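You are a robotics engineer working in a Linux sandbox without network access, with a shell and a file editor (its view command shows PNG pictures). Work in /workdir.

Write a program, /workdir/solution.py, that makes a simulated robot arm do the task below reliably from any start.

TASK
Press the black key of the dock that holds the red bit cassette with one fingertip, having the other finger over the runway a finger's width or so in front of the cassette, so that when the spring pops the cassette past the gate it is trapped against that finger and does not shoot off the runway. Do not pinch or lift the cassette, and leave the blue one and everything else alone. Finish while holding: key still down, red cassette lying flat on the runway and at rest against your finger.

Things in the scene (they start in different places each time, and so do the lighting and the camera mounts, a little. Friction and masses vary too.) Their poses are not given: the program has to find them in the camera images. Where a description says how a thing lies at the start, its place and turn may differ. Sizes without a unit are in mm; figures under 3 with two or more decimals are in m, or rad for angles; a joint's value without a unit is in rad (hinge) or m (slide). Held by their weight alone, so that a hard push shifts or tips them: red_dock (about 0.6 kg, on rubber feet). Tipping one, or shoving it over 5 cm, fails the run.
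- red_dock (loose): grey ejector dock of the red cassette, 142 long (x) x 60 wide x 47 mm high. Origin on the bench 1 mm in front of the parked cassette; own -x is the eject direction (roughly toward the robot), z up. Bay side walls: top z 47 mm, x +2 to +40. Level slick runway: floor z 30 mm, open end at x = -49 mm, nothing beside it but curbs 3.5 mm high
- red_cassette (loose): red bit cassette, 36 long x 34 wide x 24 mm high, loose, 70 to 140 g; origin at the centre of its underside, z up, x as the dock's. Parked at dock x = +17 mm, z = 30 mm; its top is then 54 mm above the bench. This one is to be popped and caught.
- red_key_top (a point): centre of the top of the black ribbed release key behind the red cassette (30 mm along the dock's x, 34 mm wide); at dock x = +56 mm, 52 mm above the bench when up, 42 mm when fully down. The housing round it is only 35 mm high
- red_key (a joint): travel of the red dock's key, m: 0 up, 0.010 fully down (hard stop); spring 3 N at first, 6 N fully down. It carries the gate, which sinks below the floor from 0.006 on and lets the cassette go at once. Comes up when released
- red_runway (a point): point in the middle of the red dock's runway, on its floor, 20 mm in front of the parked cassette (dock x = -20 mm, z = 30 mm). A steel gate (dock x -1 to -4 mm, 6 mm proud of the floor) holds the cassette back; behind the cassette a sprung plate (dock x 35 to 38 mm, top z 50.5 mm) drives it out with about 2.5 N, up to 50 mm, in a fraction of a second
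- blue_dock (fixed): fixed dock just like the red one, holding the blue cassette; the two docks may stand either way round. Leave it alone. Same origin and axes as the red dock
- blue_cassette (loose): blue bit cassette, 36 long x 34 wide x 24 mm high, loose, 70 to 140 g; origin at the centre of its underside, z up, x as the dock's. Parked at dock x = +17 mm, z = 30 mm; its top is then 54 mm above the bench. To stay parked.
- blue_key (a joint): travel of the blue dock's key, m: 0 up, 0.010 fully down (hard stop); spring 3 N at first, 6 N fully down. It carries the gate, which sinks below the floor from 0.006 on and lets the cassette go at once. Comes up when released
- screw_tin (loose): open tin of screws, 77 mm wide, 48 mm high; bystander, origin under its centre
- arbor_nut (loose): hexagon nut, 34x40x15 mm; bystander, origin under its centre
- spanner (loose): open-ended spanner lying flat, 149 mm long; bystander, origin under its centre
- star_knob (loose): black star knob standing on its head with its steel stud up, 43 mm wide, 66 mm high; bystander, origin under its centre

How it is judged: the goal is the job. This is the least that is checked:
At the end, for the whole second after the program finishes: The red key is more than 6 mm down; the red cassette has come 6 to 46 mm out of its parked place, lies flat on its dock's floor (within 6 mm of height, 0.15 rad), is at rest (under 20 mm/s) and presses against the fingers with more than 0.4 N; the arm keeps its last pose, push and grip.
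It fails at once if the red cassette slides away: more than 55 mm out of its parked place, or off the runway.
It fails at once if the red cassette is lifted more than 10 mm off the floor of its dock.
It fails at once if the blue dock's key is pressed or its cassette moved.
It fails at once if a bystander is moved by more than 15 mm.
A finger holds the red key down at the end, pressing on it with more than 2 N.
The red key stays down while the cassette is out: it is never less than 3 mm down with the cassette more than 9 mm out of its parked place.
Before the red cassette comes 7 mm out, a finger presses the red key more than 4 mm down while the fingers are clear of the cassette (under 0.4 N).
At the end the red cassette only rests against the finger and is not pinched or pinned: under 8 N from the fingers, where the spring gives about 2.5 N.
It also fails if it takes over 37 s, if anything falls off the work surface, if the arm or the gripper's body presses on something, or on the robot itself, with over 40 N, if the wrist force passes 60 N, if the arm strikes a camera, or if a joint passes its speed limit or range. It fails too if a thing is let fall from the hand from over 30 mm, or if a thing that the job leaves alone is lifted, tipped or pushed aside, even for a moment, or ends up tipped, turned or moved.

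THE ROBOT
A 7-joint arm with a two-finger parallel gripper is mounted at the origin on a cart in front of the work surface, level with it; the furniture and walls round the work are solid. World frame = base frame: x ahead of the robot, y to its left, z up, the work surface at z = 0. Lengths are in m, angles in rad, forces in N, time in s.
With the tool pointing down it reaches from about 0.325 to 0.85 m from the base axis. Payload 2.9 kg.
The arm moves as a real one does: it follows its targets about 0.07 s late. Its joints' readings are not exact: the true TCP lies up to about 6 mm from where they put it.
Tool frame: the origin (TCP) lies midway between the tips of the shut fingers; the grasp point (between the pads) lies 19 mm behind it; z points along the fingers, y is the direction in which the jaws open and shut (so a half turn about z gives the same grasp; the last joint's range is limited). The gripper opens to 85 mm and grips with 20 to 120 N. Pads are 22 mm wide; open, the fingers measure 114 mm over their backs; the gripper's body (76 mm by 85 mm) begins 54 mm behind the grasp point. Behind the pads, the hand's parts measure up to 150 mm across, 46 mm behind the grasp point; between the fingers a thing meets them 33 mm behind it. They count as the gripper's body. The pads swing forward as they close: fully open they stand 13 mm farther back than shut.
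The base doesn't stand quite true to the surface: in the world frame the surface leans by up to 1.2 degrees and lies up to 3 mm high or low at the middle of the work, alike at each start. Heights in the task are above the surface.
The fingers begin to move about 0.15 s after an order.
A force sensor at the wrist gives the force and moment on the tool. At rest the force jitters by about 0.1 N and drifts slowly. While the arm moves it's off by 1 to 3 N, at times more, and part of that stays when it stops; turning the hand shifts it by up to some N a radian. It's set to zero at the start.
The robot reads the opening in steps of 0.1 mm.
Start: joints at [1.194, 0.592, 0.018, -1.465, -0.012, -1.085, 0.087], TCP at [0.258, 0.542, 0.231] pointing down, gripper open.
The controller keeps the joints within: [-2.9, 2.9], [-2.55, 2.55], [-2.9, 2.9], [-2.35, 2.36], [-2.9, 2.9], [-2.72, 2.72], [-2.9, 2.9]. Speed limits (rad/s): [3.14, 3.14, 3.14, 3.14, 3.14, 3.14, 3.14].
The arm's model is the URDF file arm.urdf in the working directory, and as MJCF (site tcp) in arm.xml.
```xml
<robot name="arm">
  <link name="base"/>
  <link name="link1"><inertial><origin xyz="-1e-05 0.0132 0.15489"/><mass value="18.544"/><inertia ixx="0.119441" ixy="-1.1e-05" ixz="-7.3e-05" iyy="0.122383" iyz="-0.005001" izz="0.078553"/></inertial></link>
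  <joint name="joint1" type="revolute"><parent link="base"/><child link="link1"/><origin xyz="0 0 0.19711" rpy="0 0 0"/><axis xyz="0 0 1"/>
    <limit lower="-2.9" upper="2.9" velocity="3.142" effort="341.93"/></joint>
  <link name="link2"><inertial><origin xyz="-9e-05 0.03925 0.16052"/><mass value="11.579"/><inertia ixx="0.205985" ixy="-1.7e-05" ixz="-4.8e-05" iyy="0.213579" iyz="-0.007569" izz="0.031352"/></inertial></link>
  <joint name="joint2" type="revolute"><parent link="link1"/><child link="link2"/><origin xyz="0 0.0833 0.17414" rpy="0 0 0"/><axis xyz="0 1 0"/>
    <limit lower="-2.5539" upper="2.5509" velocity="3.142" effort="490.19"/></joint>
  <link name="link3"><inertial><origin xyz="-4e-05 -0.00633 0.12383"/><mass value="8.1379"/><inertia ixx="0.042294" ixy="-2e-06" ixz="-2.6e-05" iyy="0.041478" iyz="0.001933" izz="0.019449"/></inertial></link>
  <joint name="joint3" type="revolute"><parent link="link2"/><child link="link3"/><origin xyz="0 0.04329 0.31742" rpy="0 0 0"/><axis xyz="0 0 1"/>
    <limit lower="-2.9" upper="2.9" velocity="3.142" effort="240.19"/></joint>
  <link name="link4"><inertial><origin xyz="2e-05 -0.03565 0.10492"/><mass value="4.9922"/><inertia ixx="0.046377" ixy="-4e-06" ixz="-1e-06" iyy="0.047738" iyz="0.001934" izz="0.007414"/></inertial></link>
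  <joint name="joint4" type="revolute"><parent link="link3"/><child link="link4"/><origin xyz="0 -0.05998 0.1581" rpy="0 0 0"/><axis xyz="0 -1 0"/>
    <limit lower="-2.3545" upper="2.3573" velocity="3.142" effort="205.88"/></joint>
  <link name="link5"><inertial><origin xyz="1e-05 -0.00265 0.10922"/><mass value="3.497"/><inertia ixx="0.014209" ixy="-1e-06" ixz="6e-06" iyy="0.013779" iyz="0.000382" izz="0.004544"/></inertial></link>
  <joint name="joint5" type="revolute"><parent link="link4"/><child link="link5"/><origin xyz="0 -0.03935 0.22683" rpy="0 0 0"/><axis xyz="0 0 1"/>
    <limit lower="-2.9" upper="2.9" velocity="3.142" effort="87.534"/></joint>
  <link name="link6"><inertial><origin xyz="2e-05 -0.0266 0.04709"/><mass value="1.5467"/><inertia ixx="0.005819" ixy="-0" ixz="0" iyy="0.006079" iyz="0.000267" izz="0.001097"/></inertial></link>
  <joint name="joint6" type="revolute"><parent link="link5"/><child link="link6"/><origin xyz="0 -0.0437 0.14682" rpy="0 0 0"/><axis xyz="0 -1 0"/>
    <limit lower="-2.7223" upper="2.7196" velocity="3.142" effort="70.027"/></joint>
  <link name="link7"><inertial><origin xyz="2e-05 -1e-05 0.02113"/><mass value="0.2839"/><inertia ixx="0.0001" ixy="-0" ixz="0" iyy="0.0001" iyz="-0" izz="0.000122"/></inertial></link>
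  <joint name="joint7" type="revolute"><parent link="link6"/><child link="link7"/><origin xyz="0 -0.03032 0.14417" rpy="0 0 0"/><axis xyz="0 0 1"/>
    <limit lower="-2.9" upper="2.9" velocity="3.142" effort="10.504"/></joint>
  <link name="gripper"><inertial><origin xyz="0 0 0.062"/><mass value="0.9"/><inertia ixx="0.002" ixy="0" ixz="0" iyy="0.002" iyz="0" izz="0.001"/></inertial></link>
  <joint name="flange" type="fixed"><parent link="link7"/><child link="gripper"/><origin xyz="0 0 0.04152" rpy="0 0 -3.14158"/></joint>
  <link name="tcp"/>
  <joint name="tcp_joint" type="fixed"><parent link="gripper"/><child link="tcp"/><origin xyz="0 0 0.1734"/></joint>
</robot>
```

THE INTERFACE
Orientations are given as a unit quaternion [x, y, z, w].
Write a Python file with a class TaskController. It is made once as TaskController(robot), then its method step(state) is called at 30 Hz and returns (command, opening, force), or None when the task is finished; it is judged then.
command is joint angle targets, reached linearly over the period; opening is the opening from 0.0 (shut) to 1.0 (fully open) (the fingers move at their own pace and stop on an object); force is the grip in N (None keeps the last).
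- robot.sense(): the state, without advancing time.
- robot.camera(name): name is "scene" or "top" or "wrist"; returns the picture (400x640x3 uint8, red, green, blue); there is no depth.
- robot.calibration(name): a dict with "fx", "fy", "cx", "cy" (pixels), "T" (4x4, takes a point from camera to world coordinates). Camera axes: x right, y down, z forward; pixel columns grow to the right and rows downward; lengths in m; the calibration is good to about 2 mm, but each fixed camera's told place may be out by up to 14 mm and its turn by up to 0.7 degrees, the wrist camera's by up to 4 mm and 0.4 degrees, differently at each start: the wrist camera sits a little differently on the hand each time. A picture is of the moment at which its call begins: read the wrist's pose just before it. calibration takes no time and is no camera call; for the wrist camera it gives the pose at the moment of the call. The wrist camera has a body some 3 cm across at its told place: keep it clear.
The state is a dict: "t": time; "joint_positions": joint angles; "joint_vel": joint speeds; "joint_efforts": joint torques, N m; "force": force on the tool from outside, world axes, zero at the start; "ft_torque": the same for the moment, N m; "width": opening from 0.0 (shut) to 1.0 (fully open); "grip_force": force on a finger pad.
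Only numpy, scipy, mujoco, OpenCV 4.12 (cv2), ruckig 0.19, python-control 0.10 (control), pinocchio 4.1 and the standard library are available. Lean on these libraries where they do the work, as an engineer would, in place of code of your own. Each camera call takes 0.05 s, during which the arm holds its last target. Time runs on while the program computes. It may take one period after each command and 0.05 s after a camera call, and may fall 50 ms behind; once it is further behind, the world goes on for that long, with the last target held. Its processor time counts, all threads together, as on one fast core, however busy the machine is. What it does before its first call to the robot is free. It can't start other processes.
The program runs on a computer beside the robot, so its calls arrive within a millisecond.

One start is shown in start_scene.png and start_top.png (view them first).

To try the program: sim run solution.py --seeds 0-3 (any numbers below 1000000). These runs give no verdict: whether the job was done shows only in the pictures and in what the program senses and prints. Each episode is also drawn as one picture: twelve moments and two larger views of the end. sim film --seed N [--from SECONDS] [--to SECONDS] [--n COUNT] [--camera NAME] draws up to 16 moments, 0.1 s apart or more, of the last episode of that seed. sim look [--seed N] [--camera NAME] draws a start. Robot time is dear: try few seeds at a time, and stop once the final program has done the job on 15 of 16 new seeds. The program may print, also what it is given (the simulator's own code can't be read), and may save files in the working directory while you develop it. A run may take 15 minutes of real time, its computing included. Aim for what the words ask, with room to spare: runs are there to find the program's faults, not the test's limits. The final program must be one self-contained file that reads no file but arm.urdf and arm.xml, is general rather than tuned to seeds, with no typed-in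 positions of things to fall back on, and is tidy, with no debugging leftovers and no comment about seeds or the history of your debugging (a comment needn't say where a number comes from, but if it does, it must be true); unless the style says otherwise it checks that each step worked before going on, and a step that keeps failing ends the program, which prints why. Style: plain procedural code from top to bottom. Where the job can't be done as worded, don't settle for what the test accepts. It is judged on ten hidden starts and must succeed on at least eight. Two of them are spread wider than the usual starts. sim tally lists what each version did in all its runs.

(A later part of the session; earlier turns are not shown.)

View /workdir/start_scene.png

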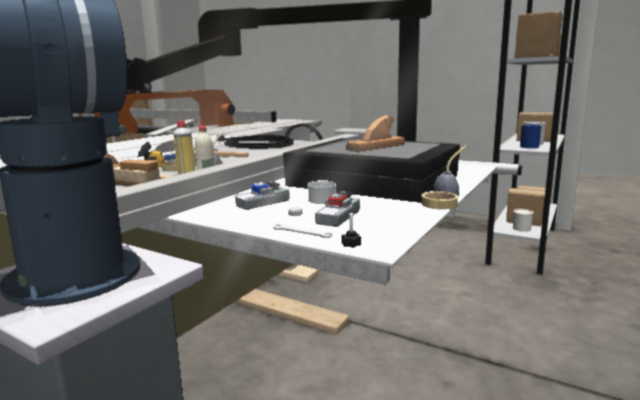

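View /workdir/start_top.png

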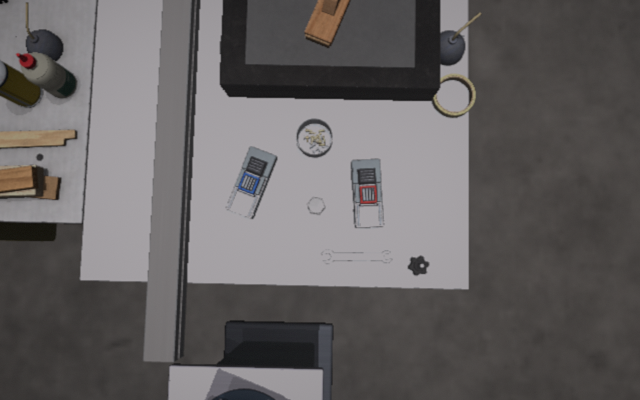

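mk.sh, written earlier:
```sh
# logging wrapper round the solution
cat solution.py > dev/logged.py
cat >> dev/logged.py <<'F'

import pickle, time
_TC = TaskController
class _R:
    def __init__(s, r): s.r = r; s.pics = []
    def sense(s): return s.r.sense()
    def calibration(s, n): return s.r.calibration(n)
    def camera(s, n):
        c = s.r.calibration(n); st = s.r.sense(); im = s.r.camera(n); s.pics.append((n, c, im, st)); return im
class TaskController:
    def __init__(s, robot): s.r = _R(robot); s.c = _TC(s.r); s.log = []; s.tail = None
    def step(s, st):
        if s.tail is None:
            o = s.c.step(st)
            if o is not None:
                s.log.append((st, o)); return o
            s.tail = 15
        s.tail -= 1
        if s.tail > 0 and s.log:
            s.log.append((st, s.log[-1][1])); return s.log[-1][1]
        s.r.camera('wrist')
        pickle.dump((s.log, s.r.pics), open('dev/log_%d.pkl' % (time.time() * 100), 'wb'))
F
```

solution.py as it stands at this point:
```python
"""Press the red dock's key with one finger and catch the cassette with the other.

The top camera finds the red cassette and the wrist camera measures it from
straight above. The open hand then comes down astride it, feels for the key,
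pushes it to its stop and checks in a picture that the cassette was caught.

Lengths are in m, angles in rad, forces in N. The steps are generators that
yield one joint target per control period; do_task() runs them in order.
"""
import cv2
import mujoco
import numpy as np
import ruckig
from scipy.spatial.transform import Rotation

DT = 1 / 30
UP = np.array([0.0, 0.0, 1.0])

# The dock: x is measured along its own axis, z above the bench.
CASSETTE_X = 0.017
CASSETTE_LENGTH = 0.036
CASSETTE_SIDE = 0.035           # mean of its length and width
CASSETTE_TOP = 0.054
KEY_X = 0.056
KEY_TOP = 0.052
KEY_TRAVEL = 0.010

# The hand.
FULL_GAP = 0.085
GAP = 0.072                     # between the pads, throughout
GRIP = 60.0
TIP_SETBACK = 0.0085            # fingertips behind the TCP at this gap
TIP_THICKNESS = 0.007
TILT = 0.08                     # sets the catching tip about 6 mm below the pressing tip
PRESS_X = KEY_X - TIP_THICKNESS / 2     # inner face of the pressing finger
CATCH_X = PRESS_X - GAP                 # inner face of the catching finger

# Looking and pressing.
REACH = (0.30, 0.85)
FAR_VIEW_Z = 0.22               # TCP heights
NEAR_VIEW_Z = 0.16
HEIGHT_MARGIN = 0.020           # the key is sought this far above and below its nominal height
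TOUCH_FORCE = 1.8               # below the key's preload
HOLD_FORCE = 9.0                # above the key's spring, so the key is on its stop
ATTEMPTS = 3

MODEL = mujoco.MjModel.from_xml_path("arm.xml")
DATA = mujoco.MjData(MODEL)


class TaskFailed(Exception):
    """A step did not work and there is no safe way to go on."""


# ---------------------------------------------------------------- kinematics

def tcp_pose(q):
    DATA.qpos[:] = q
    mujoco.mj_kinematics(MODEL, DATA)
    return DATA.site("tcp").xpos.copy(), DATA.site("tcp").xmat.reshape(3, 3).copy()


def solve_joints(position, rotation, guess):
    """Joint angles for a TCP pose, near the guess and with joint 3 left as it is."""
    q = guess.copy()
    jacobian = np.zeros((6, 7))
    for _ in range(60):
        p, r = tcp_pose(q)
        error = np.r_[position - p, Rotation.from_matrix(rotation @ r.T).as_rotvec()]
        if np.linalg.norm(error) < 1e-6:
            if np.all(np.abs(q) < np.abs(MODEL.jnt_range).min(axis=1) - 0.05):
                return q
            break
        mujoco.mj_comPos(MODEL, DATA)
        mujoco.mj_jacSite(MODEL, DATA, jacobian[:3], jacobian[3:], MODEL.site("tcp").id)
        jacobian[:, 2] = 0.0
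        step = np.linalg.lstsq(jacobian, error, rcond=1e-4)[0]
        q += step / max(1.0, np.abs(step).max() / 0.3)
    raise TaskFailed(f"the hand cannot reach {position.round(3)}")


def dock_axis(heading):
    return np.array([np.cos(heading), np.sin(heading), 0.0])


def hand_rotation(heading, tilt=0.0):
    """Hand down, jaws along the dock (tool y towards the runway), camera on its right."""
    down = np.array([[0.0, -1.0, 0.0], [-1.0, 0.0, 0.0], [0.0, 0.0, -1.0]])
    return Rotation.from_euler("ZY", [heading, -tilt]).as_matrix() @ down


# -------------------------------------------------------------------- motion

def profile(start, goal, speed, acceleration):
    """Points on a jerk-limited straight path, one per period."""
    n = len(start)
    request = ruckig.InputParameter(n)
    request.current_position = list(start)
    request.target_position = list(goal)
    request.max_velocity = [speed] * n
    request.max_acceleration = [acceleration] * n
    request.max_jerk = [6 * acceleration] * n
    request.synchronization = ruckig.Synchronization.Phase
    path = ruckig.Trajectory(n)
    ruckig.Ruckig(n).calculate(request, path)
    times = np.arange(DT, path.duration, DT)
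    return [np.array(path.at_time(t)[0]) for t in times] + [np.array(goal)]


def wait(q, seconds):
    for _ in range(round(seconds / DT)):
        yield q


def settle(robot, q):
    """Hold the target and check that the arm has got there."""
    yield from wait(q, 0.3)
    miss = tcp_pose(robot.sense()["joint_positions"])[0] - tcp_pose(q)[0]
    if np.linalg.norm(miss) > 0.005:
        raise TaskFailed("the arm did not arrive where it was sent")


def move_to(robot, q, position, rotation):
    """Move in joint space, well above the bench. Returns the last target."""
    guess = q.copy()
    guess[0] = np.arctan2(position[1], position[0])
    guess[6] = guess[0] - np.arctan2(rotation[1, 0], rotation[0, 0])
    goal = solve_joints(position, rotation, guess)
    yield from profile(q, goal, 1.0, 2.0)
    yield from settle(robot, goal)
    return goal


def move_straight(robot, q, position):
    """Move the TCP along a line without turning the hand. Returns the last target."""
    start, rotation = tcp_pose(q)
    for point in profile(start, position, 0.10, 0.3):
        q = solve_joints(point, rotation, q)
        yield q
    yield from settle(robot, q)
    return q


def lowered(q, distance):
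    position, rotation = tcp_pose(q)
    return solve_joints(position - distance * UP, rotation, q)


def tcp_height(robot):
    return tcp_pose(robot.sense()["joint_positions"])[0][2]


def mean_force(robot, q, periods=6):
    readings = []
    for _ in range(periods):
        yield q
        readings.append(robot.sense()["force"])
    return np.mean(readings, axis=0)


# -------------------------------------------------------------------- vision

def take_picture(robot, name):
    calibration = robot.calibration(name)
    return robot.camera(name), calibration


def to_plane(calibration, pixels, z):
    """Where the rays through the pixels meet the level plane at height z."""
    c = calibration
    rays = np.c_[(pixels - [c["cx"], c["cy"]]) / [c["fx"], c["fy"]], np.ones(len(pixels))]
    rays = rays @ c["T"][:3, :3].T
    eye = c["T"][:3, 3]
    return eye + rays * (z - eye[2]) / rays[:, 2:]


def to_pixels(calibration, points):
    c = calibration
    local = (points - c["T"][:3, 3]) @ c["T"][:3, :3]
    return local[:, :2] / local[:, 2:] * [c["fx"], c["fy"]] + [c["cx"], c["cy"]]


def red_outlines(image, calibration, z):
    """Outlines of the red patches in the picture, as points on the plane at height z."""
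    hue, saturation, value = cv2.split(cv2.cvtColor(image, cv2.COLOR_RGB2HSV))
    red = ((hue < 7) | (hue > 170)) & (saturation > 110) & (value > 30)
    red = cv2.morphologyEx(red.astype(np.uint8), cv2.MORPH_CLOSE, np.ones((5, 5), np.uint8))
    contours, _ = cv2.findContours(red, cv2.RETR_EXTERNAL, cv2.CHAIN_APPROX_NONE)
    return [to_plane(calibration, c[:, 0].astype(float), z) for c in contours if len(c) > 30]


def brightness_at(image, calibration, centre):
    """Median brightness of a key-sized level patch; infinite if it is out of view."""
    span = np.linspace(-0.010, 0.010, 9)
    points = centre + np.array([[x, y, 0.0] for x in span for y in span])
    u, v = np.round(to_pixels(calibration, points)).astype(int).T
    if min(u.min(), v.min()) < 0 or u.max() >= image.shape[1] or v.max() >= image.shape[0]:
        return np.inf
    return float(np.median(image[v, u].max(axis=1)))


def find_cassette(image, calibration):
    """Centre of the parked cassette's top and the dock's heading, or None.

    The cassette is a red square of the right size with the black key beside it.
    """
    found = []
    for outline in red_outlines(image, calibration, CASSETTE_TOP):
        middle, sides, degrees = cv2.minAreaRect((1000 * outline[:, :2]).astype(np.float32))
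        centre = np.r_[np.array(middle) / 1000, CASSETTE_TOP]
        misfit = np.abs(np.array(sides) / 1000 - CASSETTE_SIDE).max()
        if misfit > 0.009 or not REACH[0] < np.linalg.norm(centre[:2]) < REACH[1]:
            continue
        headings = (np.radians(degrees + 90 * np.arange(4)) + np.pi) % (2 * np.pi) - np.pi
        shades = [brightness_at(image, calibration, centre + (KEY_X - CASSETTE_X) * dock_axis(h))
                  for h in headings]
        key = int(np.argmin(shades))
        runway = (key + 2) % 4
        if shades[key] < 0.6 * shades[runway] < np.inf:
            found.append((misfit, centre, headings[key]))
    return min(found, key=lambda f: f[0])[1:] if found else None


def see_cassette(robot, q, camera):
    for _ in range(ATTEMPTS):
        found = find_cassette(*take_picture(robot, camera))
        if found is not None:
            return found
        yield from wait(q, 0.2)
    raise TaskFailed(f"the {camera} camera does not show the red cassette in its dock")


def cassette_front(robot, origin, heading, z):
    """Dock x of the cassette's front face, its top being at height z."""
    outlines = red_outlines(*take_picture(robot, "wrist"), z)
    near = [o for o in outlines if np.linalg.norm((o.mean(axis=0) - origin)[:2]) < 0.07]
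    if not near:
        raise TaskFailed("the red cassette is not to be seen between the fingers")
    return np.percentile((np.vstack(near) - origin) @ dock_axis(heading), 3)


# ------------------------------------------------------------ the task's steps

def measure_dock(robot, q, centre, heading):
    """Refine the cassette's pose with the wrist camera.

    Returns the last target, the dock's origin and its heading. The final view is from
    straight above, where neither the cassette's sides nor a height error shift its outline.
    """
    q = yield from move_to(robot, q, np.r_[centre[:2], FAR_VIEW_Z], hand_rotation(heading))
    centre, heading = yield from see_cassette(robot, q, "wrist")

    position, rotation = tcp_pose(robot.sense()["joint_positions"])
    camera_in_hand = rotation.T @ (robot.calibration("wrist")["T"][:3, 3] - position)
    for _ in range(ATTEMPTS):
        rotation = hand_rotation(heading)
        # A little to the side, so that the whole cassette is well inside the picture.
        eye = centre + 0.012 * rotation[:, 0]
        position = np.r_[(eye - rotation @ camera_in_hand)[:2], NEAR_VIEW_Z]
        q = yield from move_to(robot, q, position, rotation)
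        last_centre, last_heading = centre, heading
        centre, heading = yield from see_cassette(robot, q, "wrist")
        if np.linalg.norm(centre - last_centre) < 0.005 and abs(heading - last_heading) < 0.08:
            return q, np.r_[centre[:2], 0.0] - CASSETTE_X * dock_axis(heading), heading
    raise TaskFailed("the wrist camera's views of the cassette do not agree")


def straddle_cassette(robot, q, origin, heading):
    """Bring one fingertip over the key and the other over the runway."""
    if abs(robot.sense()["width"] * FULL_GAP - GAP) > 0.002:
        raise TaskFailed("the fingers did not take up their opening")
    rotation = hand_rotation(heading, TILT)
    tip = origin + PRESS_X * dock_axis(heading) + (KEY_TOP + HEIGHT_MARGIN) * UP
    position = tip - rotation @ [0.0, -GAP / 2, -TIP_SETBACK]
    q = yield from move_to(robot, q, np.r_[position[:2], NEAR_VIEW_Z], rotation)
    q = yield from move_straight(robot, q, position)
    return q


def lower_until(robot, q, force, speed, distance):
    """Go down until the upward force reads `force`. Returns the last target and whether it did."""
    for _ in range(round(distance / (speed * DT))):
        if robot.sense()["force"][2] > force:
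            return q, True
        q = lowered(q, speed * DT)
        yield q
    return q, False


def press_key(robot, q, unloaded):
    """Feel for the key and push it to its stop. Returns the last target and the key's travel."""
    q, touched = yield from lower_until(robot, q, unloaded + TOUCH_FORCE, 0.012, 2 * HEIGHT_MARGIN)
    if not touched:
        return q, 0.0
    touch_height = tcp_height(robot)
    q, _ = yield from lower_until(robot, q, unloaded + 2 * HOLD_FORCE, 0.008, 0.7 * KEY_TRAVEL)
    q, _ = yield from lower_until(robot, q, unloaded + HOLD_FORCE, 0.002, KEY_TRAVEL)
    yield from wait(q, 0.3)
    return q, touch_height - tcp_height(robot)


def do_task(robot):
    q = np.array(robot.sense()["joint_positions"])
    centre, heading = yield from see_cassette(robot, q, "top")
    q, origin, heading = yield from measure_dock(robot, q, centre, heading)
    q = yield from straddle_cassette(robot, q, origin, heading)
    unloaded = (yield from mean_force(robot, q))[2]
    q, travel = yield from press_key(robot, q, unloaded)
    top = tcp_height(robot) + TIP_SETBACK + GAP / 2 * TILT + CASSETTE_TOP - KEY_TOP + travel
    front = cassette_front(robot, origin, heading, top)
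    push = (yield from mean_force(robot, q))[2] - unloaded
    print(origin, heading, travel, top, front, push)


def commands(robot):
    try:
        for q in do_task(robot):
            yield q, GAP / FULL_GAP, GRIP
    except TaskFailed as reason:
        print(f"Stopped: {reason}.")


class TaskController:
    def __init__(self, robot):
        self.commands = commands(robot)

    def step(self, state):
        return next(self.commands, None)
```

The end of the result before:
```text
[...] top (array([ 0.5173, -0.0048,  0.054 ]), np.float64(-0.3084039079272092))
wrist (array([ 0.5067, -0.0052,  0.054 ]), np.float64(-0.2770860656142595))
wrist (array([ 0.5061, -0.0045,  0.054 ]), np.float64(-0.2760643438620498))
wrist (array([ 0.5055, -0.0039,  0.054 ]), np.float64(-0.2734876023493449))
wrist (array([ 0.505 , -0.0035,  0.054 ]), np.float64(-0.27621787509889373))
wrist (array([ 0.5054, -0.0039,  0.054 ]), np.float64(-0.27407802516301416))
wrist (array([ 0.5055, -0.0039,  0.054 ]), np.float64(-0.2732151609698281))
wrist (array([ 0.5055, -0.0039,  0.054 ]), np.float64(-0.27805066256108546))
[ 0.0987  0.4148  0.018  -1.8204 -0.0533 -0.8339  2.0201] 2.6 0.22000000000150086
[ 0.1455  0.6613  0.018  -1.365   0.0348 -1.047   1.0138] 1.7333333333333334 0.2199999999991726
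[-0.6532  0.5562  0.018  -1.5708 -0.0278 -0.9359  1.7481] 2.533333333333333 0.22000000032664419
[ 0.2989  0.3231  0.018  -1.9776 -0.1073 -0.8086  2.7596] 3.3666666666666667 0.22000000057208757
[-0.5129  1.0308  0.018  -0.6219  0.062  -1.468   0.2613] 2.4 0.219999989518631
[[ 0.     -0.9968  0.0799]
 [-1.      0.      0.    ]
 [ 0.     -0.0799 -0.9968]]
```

```bash
cd /workdir; python3 - <<'E'
s=open('solution.py').read()
a=s.index('def hand_rotation'); b=s.index('# -------------------------------------------------------------------- motion')
s=s[:a]+'''def hand_rotation(heading, side, tilt=0.0):
    """Hand down, jaws along the dock, camera on the dock's left (side 1) or right (side -1)."""
    down = np.array([[0.0, side, 0.0], [side, 0.0, 0.0], [0.0, 0.0, -1.0]])
    return Rotation.from_euler("ZY", [heading, -tilt]).as_matrix() @ down


def camera_side(centre, heading):
    """Of the two half turns of the hand, the one that keeps the last joint far from its limits."""
    return 1.0 if wrap(np.arctan2(centre[1], centre[0]) - heading) > 0 else -1.0


'''+s[b:]
s=s.replace('''def tcp_pose(q):''','''def wrap(angle):
    return (angle + np.pi) % (2 * np.pi) - np.pi


def tcp_pose(q):''')
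s=s.replace("guess[6] = guess[0] - np.arctan2(rotation[1, 0], rotation[0, 0])","guess[6] = wrap(guess[0] - np.arctan2(rotation[1, 0], rotation[0, 0]))")
s=s.replace("(np.radians(degrees + 90 * np.arange(4)) + np.pi) % (2 * np.pi) - np.pi","wrap(np.radians(degrees + 90 * np.arange(4)))")
s=s.replace("hand_rotation(heading)","hand_rotation(heading, side)").replace("hand_rotation(heading, TILT)","hand_rotation(heading, side, TILT)")
s=s.replace("measure_dock(robot, q, centre, heading)","measure_dock(robot, q, centre, heading, side)").replace("straddle_cassette(robot, q, origin, heading)","straddle_cassette(robot, q, origin, heading, side)")
s=s.replace("[0.0, -GAP / 2, -TIP_SETBACK]","[0.0, side * GAP / 2, -TIP_SETBACK]")
s=s.replace('''"top")
''','''"top")
    side = camera_side(centre, heading)
''')
s=s.replace("        if np.linalg.norm(centre - last_centre) < 0.005 and abs(heading - last_heading) < 0.08:","        turn = abs(wrap(heading - last_heading))\n        if np.linalg.norm(centre - last_centre) < 0.005 and turn < 0.08:")
open('solution.py','w').write(s)
E
cat > dev/v.py <<'E'
import sys;sys.path.insert(0,'.')
from solution import *
import pickle,glob
np.set_printoptions(precision=4,suppress=True,linewidth=200)
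log,pics=pickle.load(open(sorted(glob.glob('dev/log_*.pkl'))[-1],'rb'))
for st,o in log[-int(sys.argv[1])::2]:
    print('%.2f'%st['t'],'cmd z %.2f'%(1e3*tcp_pose(o[0])[0][2]),(1e3*tcp_pose(st['joint_positions'])[0]).round(2),st['force'].round(2),'w %.1f'%(st['width']*85),'g %.2f'%st['grip_force'])
ims=[x[2][...,::-1] for x in pics[1:]][:6]
while len(ims)%2: ims.append(ims[-1]*0)
cv2.imwrite('m.png',np.vstack([np.hstack(ims[i:i+2]) for i in range(0,len(ims),2)]))
for n,c,im,st in pics: print(n,st['t'],find_cassette(im,c))
E
sh dev/mk.sh; sim run dev/logged.py --seeds 0; python3 dev/v.py 200
```

View /workdir/m.png

```text
seed 0: ran (13.15 s)
  peaks (forces smoothed over 0.04 s; joint_speed as a share of its limit): {'wrist_N': 11.96, 'joint_speed': 0.32}
  printed:
    [ 0.48832816 -0.00395025  0.        ] -0.2892935965770178 0.010172516780985102 0.05075596921399652 -0.01766894141750324 10.552686503936856
seed 0 drawn, picture: /workdir/pics/film_3_0.png
1 run
5.08 cmd z 135.00 [511.1  -8.3 147.3] [0.82 0.1  0.25] w 71.9 g 0.00
5.15 cmd z 128.33 [509.29  -8.44 139.73] [-1.32 -0.31 -0.68] w 71.9 g 0.00
5.22 cmd z 121.67 [507.1   -8.63 131.72] [ 0.07 -0.52 -0.01] w 71.9 g 0.00
5.28 cmd z 115.00 [506.01  -8.69 124.31] [ 0.03 -0.25 -0.5 ] w 71.9 g 0.00
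5.35 cmd z 108.33 [505.66  -8.72 117.45] [-0.2   0.23  0.38] w 71.9 g 0.00
5.42 cmd z 101.67 [505.58  -8.71 110.88] [-0.44  0.36 -0.54] w 71.9 g 0.00
5.48 cmd z 95.00 [505.51  -8.7  104.35] [-0.37 -0.27 -0.05] w 71.9 g 0.00
5.55 cmd z 88.33 [505.4   -8.69  97.77] [-0.2   0.36  0.61] w 71.9 g 0.00
5.62 cmd z 81.69 [505.33  -8.66  91.14] [-0.58  0.4   0.12] w 71.9 g 0.00
5.68 cmd z 75.36 [505.27  -8.65  84.47] [0.14 0.25 0.38] w 71.9 g 0.00
5.75 cmd z 69.89 [505.15  -8.62  77.84] [ 0.01 -0.18  0.24] w 71.9 g 0.00
5.82 cmd z 65.69 [504.84  -8.58  71.62] [-0.16 -0.05 -0.25] w 71.9 g 0.00
5.88 cmd z 62.82 [504.5   -8.59  66.42] [-0.04 -0.33  0.01] w 71.9 g 0.00
5.95 cmd z 61.26 [504.3   -8.58  62.74] [ 0.28 -0.06 -0.39] w 71.9 g 0.00
6.02 cmd z 60.72 [504.34  -8.55  60.7 ] [-0.26  0.34 -0.39] w 71.9 g 0.00
6.08 cmd z 60.65 [504.58  -8.53  60.11] [-0.21  0.42 -0.57] w 71.9 g 0.00
6.15 cmd z 60.65 [504.94  -8.54  60.36] [-0.06  0.21 -0.03] w 71.9 g 0.00
6.22 cmd z 60.65 [504.86  -8.51  60.24] [-0.23  0.01 -0.23] w 71.9 g 0.00
6.28 cmd z 60.65 [504.88  -8.55  60.28] [-0.4   0.13 -0.3 ] w 71.9 g 0.00
6.35 cmd z 60.65 [504.93  -8.49  60.31] [-0.12  0.31  0.01] w 71.9 g 0.00
6.42 cmd z 60.65 [504.86  -8.54  60.24] [-0.2   0.24 -0.28] w 71.9 g 0.00
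6.48 cmd z 60.65 [504.9   -8.51  60.31] [-0.17  0.24 -0.07] w 71.9 g 0.00
6.55 cmd z 60.65 [504.88  -8.53  60.27] [-0.18  0.15 -0.14] w 71.9 g 0.00
6.62 cmd z 60.25 [504.9   -8.54  60.28] [-0.14  0.31 -0.11] w 71.9 g 0.00
6.68 cmd z 59.45 [504.89  -8.52  60.28] [ 0.01  0.23 -0.12] w 71.9 g 0.00
6.75 cmd z 58.65 [505.02  -8.52  60.27] [-0.47  0.15 -0.08] w 71.9 g 0.00
6.82 cmd z 57.85 [506.25  -8.25  60.36] [ 0.31  0.39 -0.14] w 71.9 g 0.00
6.88 cmd z 57.05 [505.99  -8.44  59.95] [-0.36  0.3   0.45] w 71.9 g 0.00
6.95 cmd z 56.25 [505.46  -8.54  58.68] [-0.52  0.18  0.17] w 71.9 g 0.00
7.02 cmd z 55.45 [505.2   -8.47  57.37] [-0.38  0.14 -0.12] w 71.9 g 0.00
7.08 cmd z 54.65 [505.06  -8.48  56.13] [-0.22  0.15 -0.12] w 71.9 g 0.00
7.15 cmd z 53.85 [504.91  -8.49  55.05] [-0.29  0.34  0.18] w 71.9 g 0.00
7.22 cmd z 53.05 [504.89  -8.47  54.16] [-0.31  0.45 -0.2 ] w 71.9 g 0.00
7.28 cmd z 52.25 [504.92  -8.49  53.36] [ 0.01  0.22 -0.17] w 71.9 g 0.00
7.35 cmd z 51.45 [504.94  -8.44  52.56] [0.05 0.15 0.08] w 71.9 g 0.00
7.42 cmd z 50.65 [504.94  -8.45  51.78] [-0.37  0.08 -0.17] w 71.9 g 0.00
7.48 cmd z 49.85 [504.94  -8.45  50.97] [ 0.05  0.11 -0.24] w 71.9 g 0.00
7.55 cmd z 49.05 [504.95  -8.44  50.18] [ 0.14  0.25 -0.09] w 71.9 g 0.00
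7.62 cmd z 48.25 [504.95  -8.44  49.36] [ 0.02  0.21 -0.2 ] w 71.9 g 0.00
7.68 cmd z 47.45 [504.97  -8.42  48.57] [-0.21  0.23 -0.07] w 71.9 g 0.00
7.75 cmd z 46.65 [504.94  -8.42  47.75] [-0.14  0.32 -0.19] w 71.9 g 0.00
7.82 cmd z 45.85 [504.93  -8.4   46.95] [ 0.08  0.44 -0.19] w 71.9 g 0.00
7.88 cmd z 45.05 [504.93  -8.4   46.15] [0.   0.22 0.22] w 71.9 g 0.00
7.95 cmd z 44.25 [504.96  -8.4   45.36] [-0.08  0.27  0.01] w 71.9 g 0.00
8.02 cmd z 43.45 [504.94  -8.39  44.54] [-0.15 -0.02  0.03] w 71.9 g 0.00
8.08 cmd z 42.65 [504.95  -8.38  43.75] [0.07 0.34 0.02] w 71.9 g 0.00
8.15 cmd z 41.85 [504.96  -8.36  42.96] [-0.23  0.17 -0.03] w 71.9 g 0.00
8.22 cmd z 41.05 [504.93  -8.37  42.14] [-0.3   0.2   0.15] w 71.9 g 0.00
8.28 cmd z 40.25 [504.94  -8.35  41.35] [-0.18  0.11  0.  ] w 71.9 g 0.00
8.35 cmd z 39.45 [504.94  -8.35  40.55] [-0.45 -0.22  0.47] w 71.9 g 0.00
8.42 cmd z 38.65 [504.95  -8.36  39.76] [-0.38  0.05  0.2 ] w 71.9 g 0.00
8.48 cmd z 37.85 [504.94  -8.31  38.95] [-0.23 -0.03  0.23] w 71.9 g 0.00
8.55 cmd z 37.05 [504.94  -8.32  38.14] [-0.2   0.09 -0.05] w 71.9 g 0.00
8.62 cmd z 36.38 [504.98  -8.35  37.38] [-0.56 -0.21  2.66] w 71.9 g 1.47
8.68 cmd z 35.85 [505.03  -8.37  36.74] [-1.03  0.06  2.92] w 71.9 g 1.55
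8.75 cmd z 35.32 [505.01  -8.38  36.09] [-0.73  0.33  3.15] w 71.9 g 1.64
8.82 cmd z 34.78 [505.02  -8.38  35.62] [-1.07  0.14  3.14] w 71.9 g 1.71
8.88 cmd z 34.25 [505.01  -8.39  35.1 ] [-1.07  0.24  3.43] w 71.9 g 1.79
8.95 cmd z 33.72 [505.06  -8.38  34.61] [-1.41 -0.14  3.66] w 71.9 g 1.87
9.02 cmd z 33.18 [505.04  -8.37  34.04] [-1.16 -0.13  3.98] w 71.9 g 1.95
9.08 cmd z 32.65 [505.04  -8.38  33.49] [-1.44 -0.37  4.11] w 71.9 g 2.03
9.15 cmd z 32.12 [505.03  -8.38  32.93] [-1.02 -0.31  4.22] w 71.9 g 2.11
9.22 cmd z 31.58 [505.02  -8.4   32.39] [-1.16 -0.57  4.38] w 71.9 g 2.19
9.28 cmd z 31.05 [505.02  -8.4   31.86] [-1.   -0.43  4.67] w 71.9 g 2.27
9.35 cmd z 30.52 [505.05  -8.38  31.31] [-0.58 -0.55  4.42] w 71.9 g 2.17
9.42 cmd z 29.98 [504.45  -8.4   30.64] [-1.72 -0.06  4.95] w 72.1 g 3.54
9.48 cmd z 29.65 [504.55  -8.6   30.15] [-1.8   2.69  5.26] w 72.1 g 3.55
9.55 cmd z 29.52 [504.64  -8.52  29.57] [-2.72  2.63  5.21] w 72.1 g 3.62
9.62 cmd z 29.38 [504.64  -8.57  29.3 ] [-2.53  2.82  5.36] w 72.1 g 3.60
9.68 cmd z 29.25 [504.64  -8.59  29.2 ] [-2.82  2.89  5.43] w 72.1 g 3.69
9.75 cmd z 29.12 [504.65  -8.57  29.12] [-3.14  2.69  5.52] w 72.1 g 3.73
9.82 cmd z 28.98 [504.65  -8.59  29.03] [-3.1   2.86  5.48] w 72.1 g 3.72
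9.88 cmd z 28.85 [504.66  -8.57  28.9 ] [-3.22  2.79  5.64] w 72.1 g 3.75
9.95 cmd z 28.72 [504.67  -8.56  28.78] [-3.3   2.92  5.83] w 72.1 g 3.77
10.02 cmd z 28.58 [504.67  -8.59  28.65] [-3.55  2.82  5.74] w 72.1 g 3.80
10.08 cmd z 28.45 [504.67  -8.57  28.51] [-3.42  2.98  5.84] w 72.1 g 3.82
10.15 cmd z 28.32 [504.68  -8.6   28.39] [-3.45  2.95  5.86] w 72.1 g 3.84
10.22 cmd z 28.18 [504.68  -8.56  28.25] [-3.65  2.89  5.91] w 72.1 g 3.85
10.28 cmd z 28.05 [504.69  -8.57  28.13] [-3.52  2.94  5.98] w 72.1 g 3.87
10.35 cmd z 27.92 [504.68  -8.58  27.99] [-3.64  2.74  5.94] w 72.1 g 3.89
10.42 cmd z 27.78 [504.71  -8.58  27.87] [-3.8   2.89  6.21] w 72.1 g 3.91
10.48 cmd z 27.65 [504.7   -8.57  27.72] [-3.66  2.92  6.1 ] w 72.1 g 3.94
10.55 cmd z 27.52 [504.7  -8.6  27.6] [-3.78  2.94  6.13] w 72.1 g 3.94
10.62 cmd z 27.38 [504.72  -8.59  27.48] [-3.89  2.92  6.23] w 72.1 g 3.96
10.68 cmd z 27.25 [504.74  -8.58  27.35] [-3.95  3.06  7.05] w 72.1 g 4.38
10.75 cmd z 27.12 [504.76  -8.6   27.29] [-4.7   3.23  8.4 ] w 72.1 g 5.00
10.82 cmd z 27.12 [504.8   -8.61  27.23] [-5.06  3.37  9.75] w 72.1 g 5.75
10.88 cmd z 27.12 [504.81  -8.6   27.2 ] [-5.27  3.47 10.64] w 72.1 g 6.07
10.95 cmd z 27.12 [504.82  -8.61  27.22] [-5.24  3.48 10.35] w 72.1 g 6.03
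11.02 cmd z 27.12 [504.81  -8.6   27.21] [-5.23  3.47 10.37] w 72.1 g 6.05
11.08 cmd z 27.12 [504.81  -8.62  27.2 ] [-5.21  3.37 10.32] w 72.1 g 6.05
11.20 cmd z 27.12 [504.81  -8.62  27.21] [-5.19  3.46 10.43] w 72.1 g 6.04
11.27 cmd z 27.12 [504.82  -8.62  27.21] [-5.25  3.5  10.4 ] w 72.1 g 6.04
11.33 cmd z 27.12 [504.8   -8.63  27.2 ] [-5.29  3.47 10.41] w 72.1 g 6.04
11.40 cmd z 27.12 [504.82  -8.62  27.22] [-5.32  3.42 10.56] w 72.1 g 6.04
11.47 cmd z 27.12 [504.83  -8.61  27.22] [-5.35  3.5  10.37] w 72.1 g 6.04
11.53 cmd z 27.12 [504.81  -8.61  27.22] [-5.34  3.43 10.57] w 72.1 g 6.04
11.60 cmd z 27.12 [504.82  -8.61  27.21] [-5.32  3.46 10.39] w 72.1 g 6.04
11.67 cmd z 27.12 [504.83  -8.61  27.21] [-5.34  3.37 10.43] w 72.1 g 6.04
11.73 cmd z 27.12 [504.82  -8.61  27.21] [-5.19  3.51 10.36] w 72.1 g 6.04
top 0.0 (array([ 0.5173, -0.0048,  0.054 ]), np.float64(-0.3084039079272092))
wrist 2.2833 (array([ 0.5063, -0.0078,  0.054 ]), np.float64(-0.28946004414514803))
wrist 3.4667 (array([ 0.5046, -0.0088,  0.054 ]), np.float64(-0.2892935965770178))
wrist 11.0833 (array([0.4912, 0.0013, 0.054 ]), np.float64(-0.28567609171030917))
wrist 11.8 (array([0.4912, 0.0013, 0.054 ]), np.float64(-0.28567742329085455))
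```

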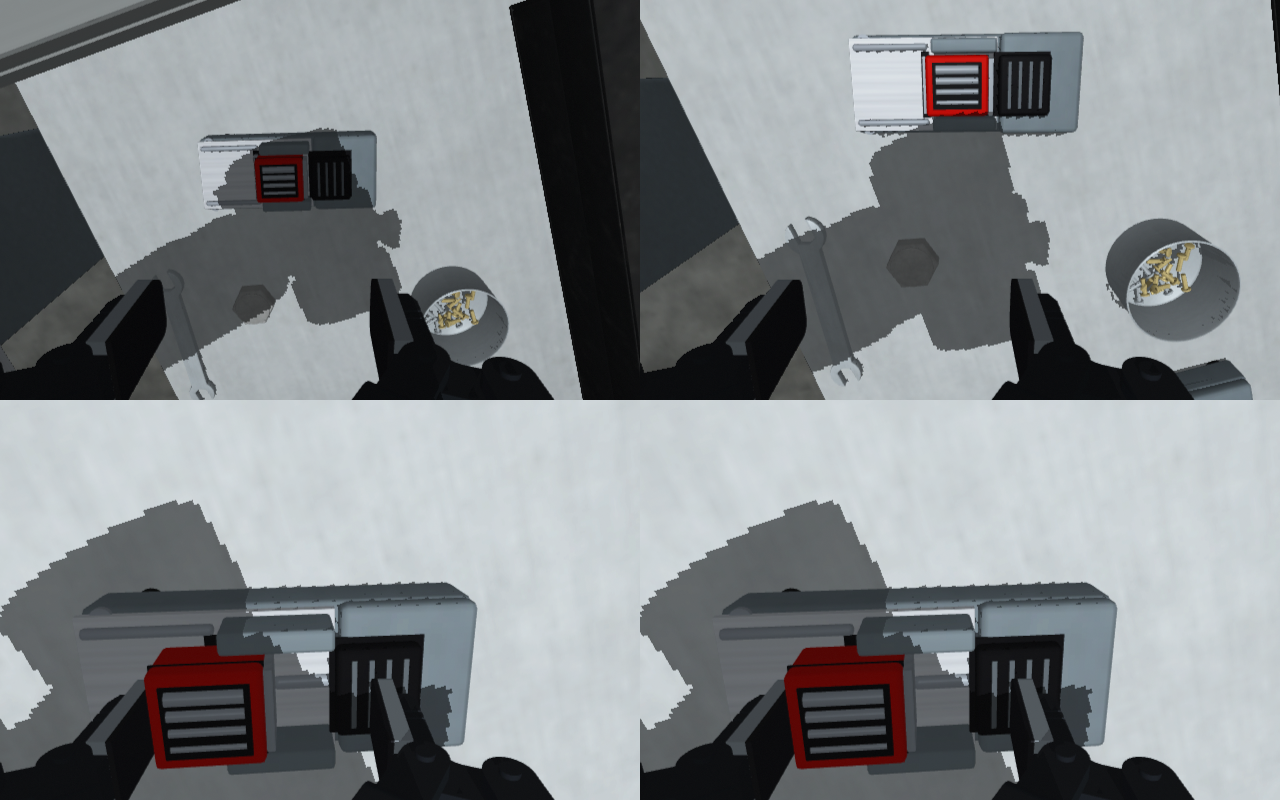

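View /workdir/pics/film_3_0.png

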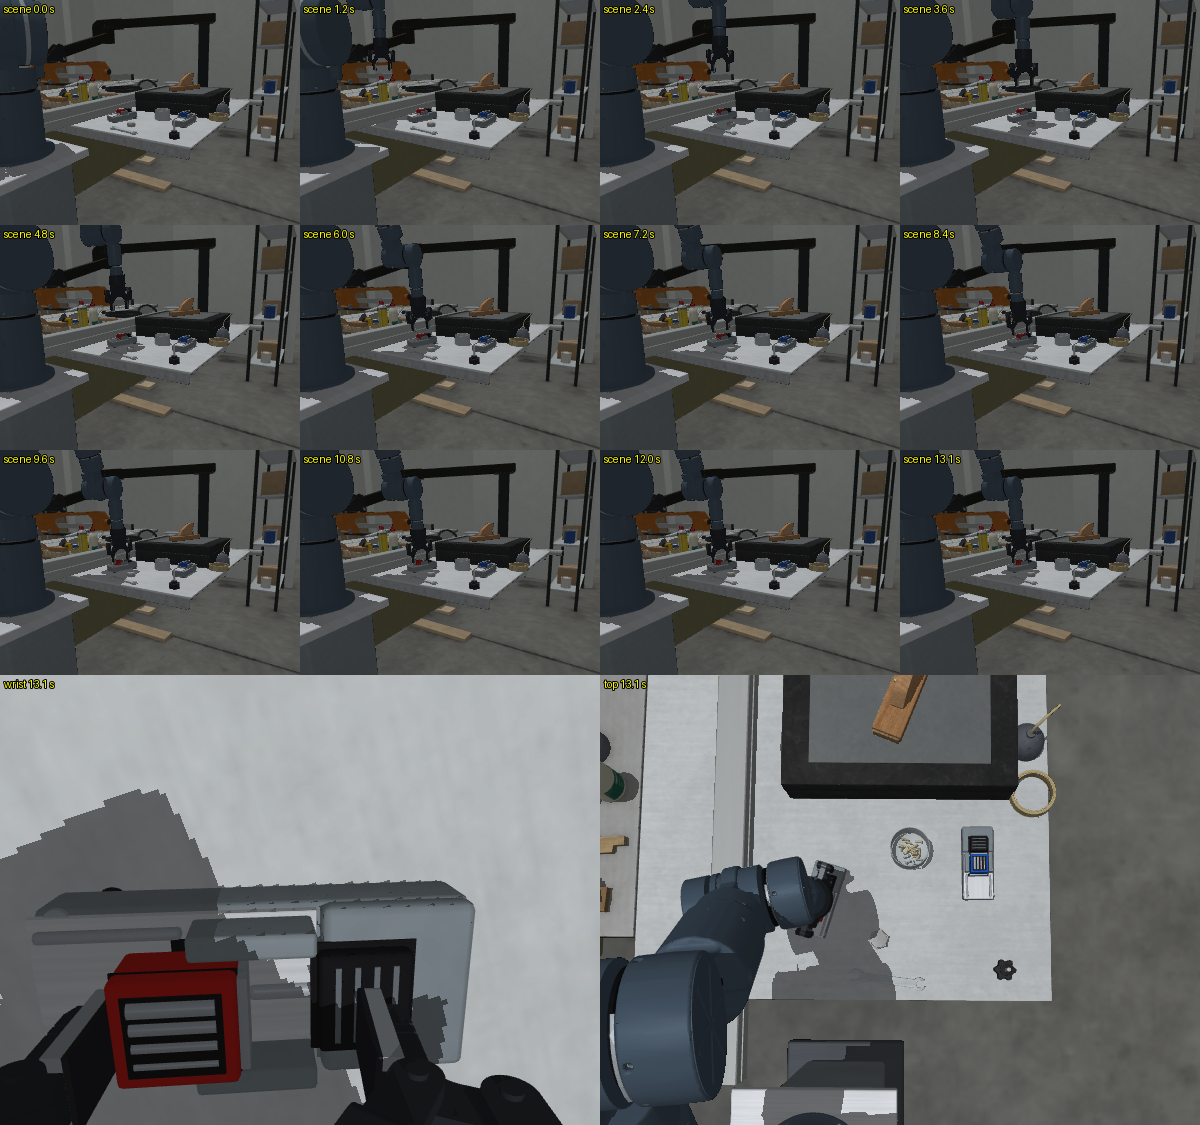

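```bash
cd /workdir; python3 - <<'E'
s=open('solution.py').read()
a=s.index('def cassette_front'); b=s.index('# ------------------------------------------------------------ the task')
s=s[:a]+'''def cassette_front(robot, origin, heading):
    """Dock x of the cassette's front face, seen while the fingertip is on the sunken key."""
    tip_height = tcp_height(robot) + TIP_SETBACK + GAP / 2 * np.sin(TILT)
    top = tip_height + CASSETTE_TOP - (KEY_TOP - KEY_TRAVEL)
    outlines = red_outlines(*take_picture(robot, "wrist"), top)
    near = [o for o in outlines if np.linalg.norm((o.mean(axis=0) - origin)[:2]) < 0.07]
    if not near:
        raise TaskFailed("the red cassette is not to be seen between the fingers")
    return np.percentile((np.vstack(near) - origin) @ dock_axis(heading), 3)


'''+s[b:]
a=s.index('def press_key'); b=s.index('def commands')
s=s[:a]+'''def touch_key(robot, q, unloaded):
    """Go down until a touch is felt that lasts at rest. Returns the last target and whether so."""
    lowest = tcp_height(robot) - 2 * HEIGHT_MARGIN
    for _ in range(ATTEMPTS):
        distance = tcp_height(robot) - lowest
        q, felt = yield from lower_until(robot, q, unloaded + TOUCH_FORCE, 0.012, distance)
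        if not felt:
            break
        if (yield from mean_lift(robot, q)) > unloaded + TOUCH_FORCE:
            return q, True
    return q, False


def press_key(robot, q, unloaded):
    """Feel for the key and push it to its stop. Returns the last target and the travel felt."""
    q, touched = yield from touch_key(robot, q, unloaded)
    if not touched:
        return q, 0.0
    touch_height = tcp_height(robot)
    q, _ = yield from lower_until(robot, q, unloaded + HOLD_FORCE, 0.008, 0.6 * KEY_TRAVEL)
    q, _ = yield from lower_until(robot, q, unloaded + HOLD_FORCE, 0.002, KEY_TRAVEL)
    yield from wait(q, 0.3)
    return q, touch_height - tcp_height(robot)


def check_hold(robot, q, origin, heading, unloaded, travel):
    """Check that the key is held down and the cassette is at rest at the catching finger."""
    before = cassette_front(robot, origin, heading)
    push = (yield from mean_lift(robot, q, 0.4)) - unloaded
    front = cassette_front(robot, origin, heading)
    summary = (f"key pushed {1000 * travel:.1f} mm after the touch, held with {push:.1f} N, "
               f"cassette {1000 * (PARKED_FRONT_X - front):.1f} mm out")
    if travel < 0.6 * KEY_TRAVEL or push < KEY_SPRING:
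        raise TaskFailed(f"the key is not firmly down ({summary})")
    if abs(front - CATCH_X) > 0.007 or abs(front - before) > 0.002:
        raise TaskFailed(f"the cassette is not at rest against the finger ({summary})")
    print(f"Done: {summary}.")


def do_task(robot):
    q = np.array(robot.sense()["joint_positions"])
    centre, heading = yield from see_cassette(robot, q, "top")
    side = camera_side(centre, heading)

    for _ in range(ATTEMPTS):
        q, centre, heading = yield from measure_dock(robot, q, centre, heading, side)
        origin = np.r_[centre[:2], 0.0] - CASSETTE_X * dock_axis(heading)
        q = yield from straddle_cassette(robot, q, origin, heading, side)
        unloaded = yield from mean_lift(robot, q)
        q, travel = yield from press_key(robot, q, unloaded)

        # Once the cassette is out the hand must stay where it is, so there is no second try.
        if cassette_front(robot, origin, heading) < PARKED_FRONT_X - 0.007:
            yield from check_hold(robot, q, origin, heading, unloaded, travel)
            return
        print("The cassette is still parked: lifting the hand.")
        q = yield from move_straight(robot, q, np.r_[tcp_pose(q)[0][:2], NEAR_VIEW_Z])
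    raise TaskFailed("pressing the key did not release the cassette")


'''+s[b:]
a=s.index('def mean_force'); b=s.index('# -------------------------------------------------------------------- vision')
s=s[:a]+'''def mean_lift(robot, q, seconds=0.2):
    """Hold the target and average the upward force on the tool."""
    readings = []
    for _ in range(round(seconds / DT)):
        yield q
        readings.append(robot.sense()["force"][2])
    return np.mean(readings)


'''+s[b:]
s=s.replace("CASSETTE_LENGTH = 0.036\n","PARKED_FRONT_X = -0.001\n").replace("KEY_TRAVEL = 0.010\n","KEY_TRAVEL = 0.010\nKEY_SPRING = 6.0                # when fully down\n")
s=s.replace("return q, np.r_[centre[:2], 0.0] - CASSETTE_X * dock_axis(heading), heading","return q, centre, heading")
s=s.replace("Returns the last target, the dock's origin and its heading.","Returns the last target, the cassette's centre and the heading.").replace("The final view is from\n    straight above,","The final view is from\n    straight above,")
open('solution.py','w').write(s)
E
cat > dev/s.py <<'E'
import sys;sys.path.insert(0,'.')
from solution import *
import pickle,glob
np.set_printoptions(precision=3,suppress=True,linewidth=200)
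ims=[]
for f in sorted(glob.glob('dev/log_*.pkl'))[-int(sys.argv[1]):]:
    log,pics=pickle.load(open(f,'rb'))
    s=''
    for n,c,im,st in pics[:-3]:
        r=find_cassette(im,c)
        if r is None: s+=' NONE';continue
        s+=' | %s %.3f %s'%(r[0][:2],r[1],[int(min(999,brightness_at(im,c,r[0]+.039*dock_axis(r[1]+k*np.pi/2)))) for k in range(4)])
    st=log[-1][0]
    print(s,'side',camera_side(*r),'z %.1f'%(1e3*tcp_pose(st['joint_positions'])[0][2]),st['force'].round(1),'g %.1f'%st['grip_force'])
    ims.append(pics[-1][2][140:,:,::-1])
while len(ims)%2: ims.append(ims[-1]*0)
m=np.vstack([np.hstack(ims[i:i+2]) for i in range(0,len(ims),2)])
cv2.imwrite('m.png',(255*(m/255)**.7).astype(np.uint8))
E
sh dev/mk.sh; for s in 2 3 10 11; do sim run dev/logged.py --seeds $s; done; python3 dev/s.py 4
```

View /workdir/m.png

```text
seed 2: ran (14.18 s)
  peaks (forces smoothed over 0.04 s; joint_speed as a share of its limit): {'wrist_N': 10.6, 'joint_speed': 0.32}
  printed:
    Done: key pushed 9.3 mm after the touch, held with 10.3 N, cassette 16.6 mm out.
seed 2 drawn, picture: /workdir/pics/film_4_2.png
1 run
seed 3: ran (14.35 s)
  peaks (forces smoothed over 0.04 s; joint_speed as a share of its limit): {'wrist_N': 11.44, 'joint_speed': 0.32}
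  printed:
    Done: key pushed 9.5 mm after the touch, held with 10.0 N, cassette 20.4 mm out.
seed 3 drawn, picture: /workdir/pics/film_5_3.png
1 run
seed 10: ran (12.28 s)
  peaks (forces smoothed over 0.04 s; joint_speed as a share of its limit): {'wrist_N': 6.87, 'joint_speed': 0.32}
  printed:
    Stopped: the key is not firmly down (key pushed 6.3 mm after the touch, held with 4.9 N, cassette 17.8 mm out).
seed 10 drawn, picture: /workdir/pics/film_6_10.png
1 run
seed 11: ran (14.05 s)
  peaks (forces smoothed over 0.04 s; joint_speed as a share of its limit): {'wrist_N': 11.19, 'joint_speed': 0.32}
  printed:
    Done: key pushed 9.1 mm after the touch, held with 10.4 N, cassette 15.8 mm out.
seed 11 drawn, picture: /workdir/pics/film_7_11.png
1 run
 | [0.616 0.012] -0.255 [56, 167, 171, 82] | [0.602 0.005] -0.267 [24, 225, 215, 215] | [0.6   0.004] -0.246 [26, 999, 187, 171] | [0.586 0.014] -0.251 [48, 197, 196, 999] side 1.0 z 27.0 [-3.   0.5 10.1] g 5.9
Traceback (most recent call last):
  File "/workdir/dev/s.py", line 14, in <module>
    print(s,'side',camera_side(*r),'z %.1f'%(1e3*tcp_pose(st['joint_positions'])[0][2]),st['force'].round(1),'g %.1f'%st['grip_force'])
                   ~~~~~~~~~~~^^^^
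TypeError: solution.camera_side() argument after * must be an iterable, not NoneType
```

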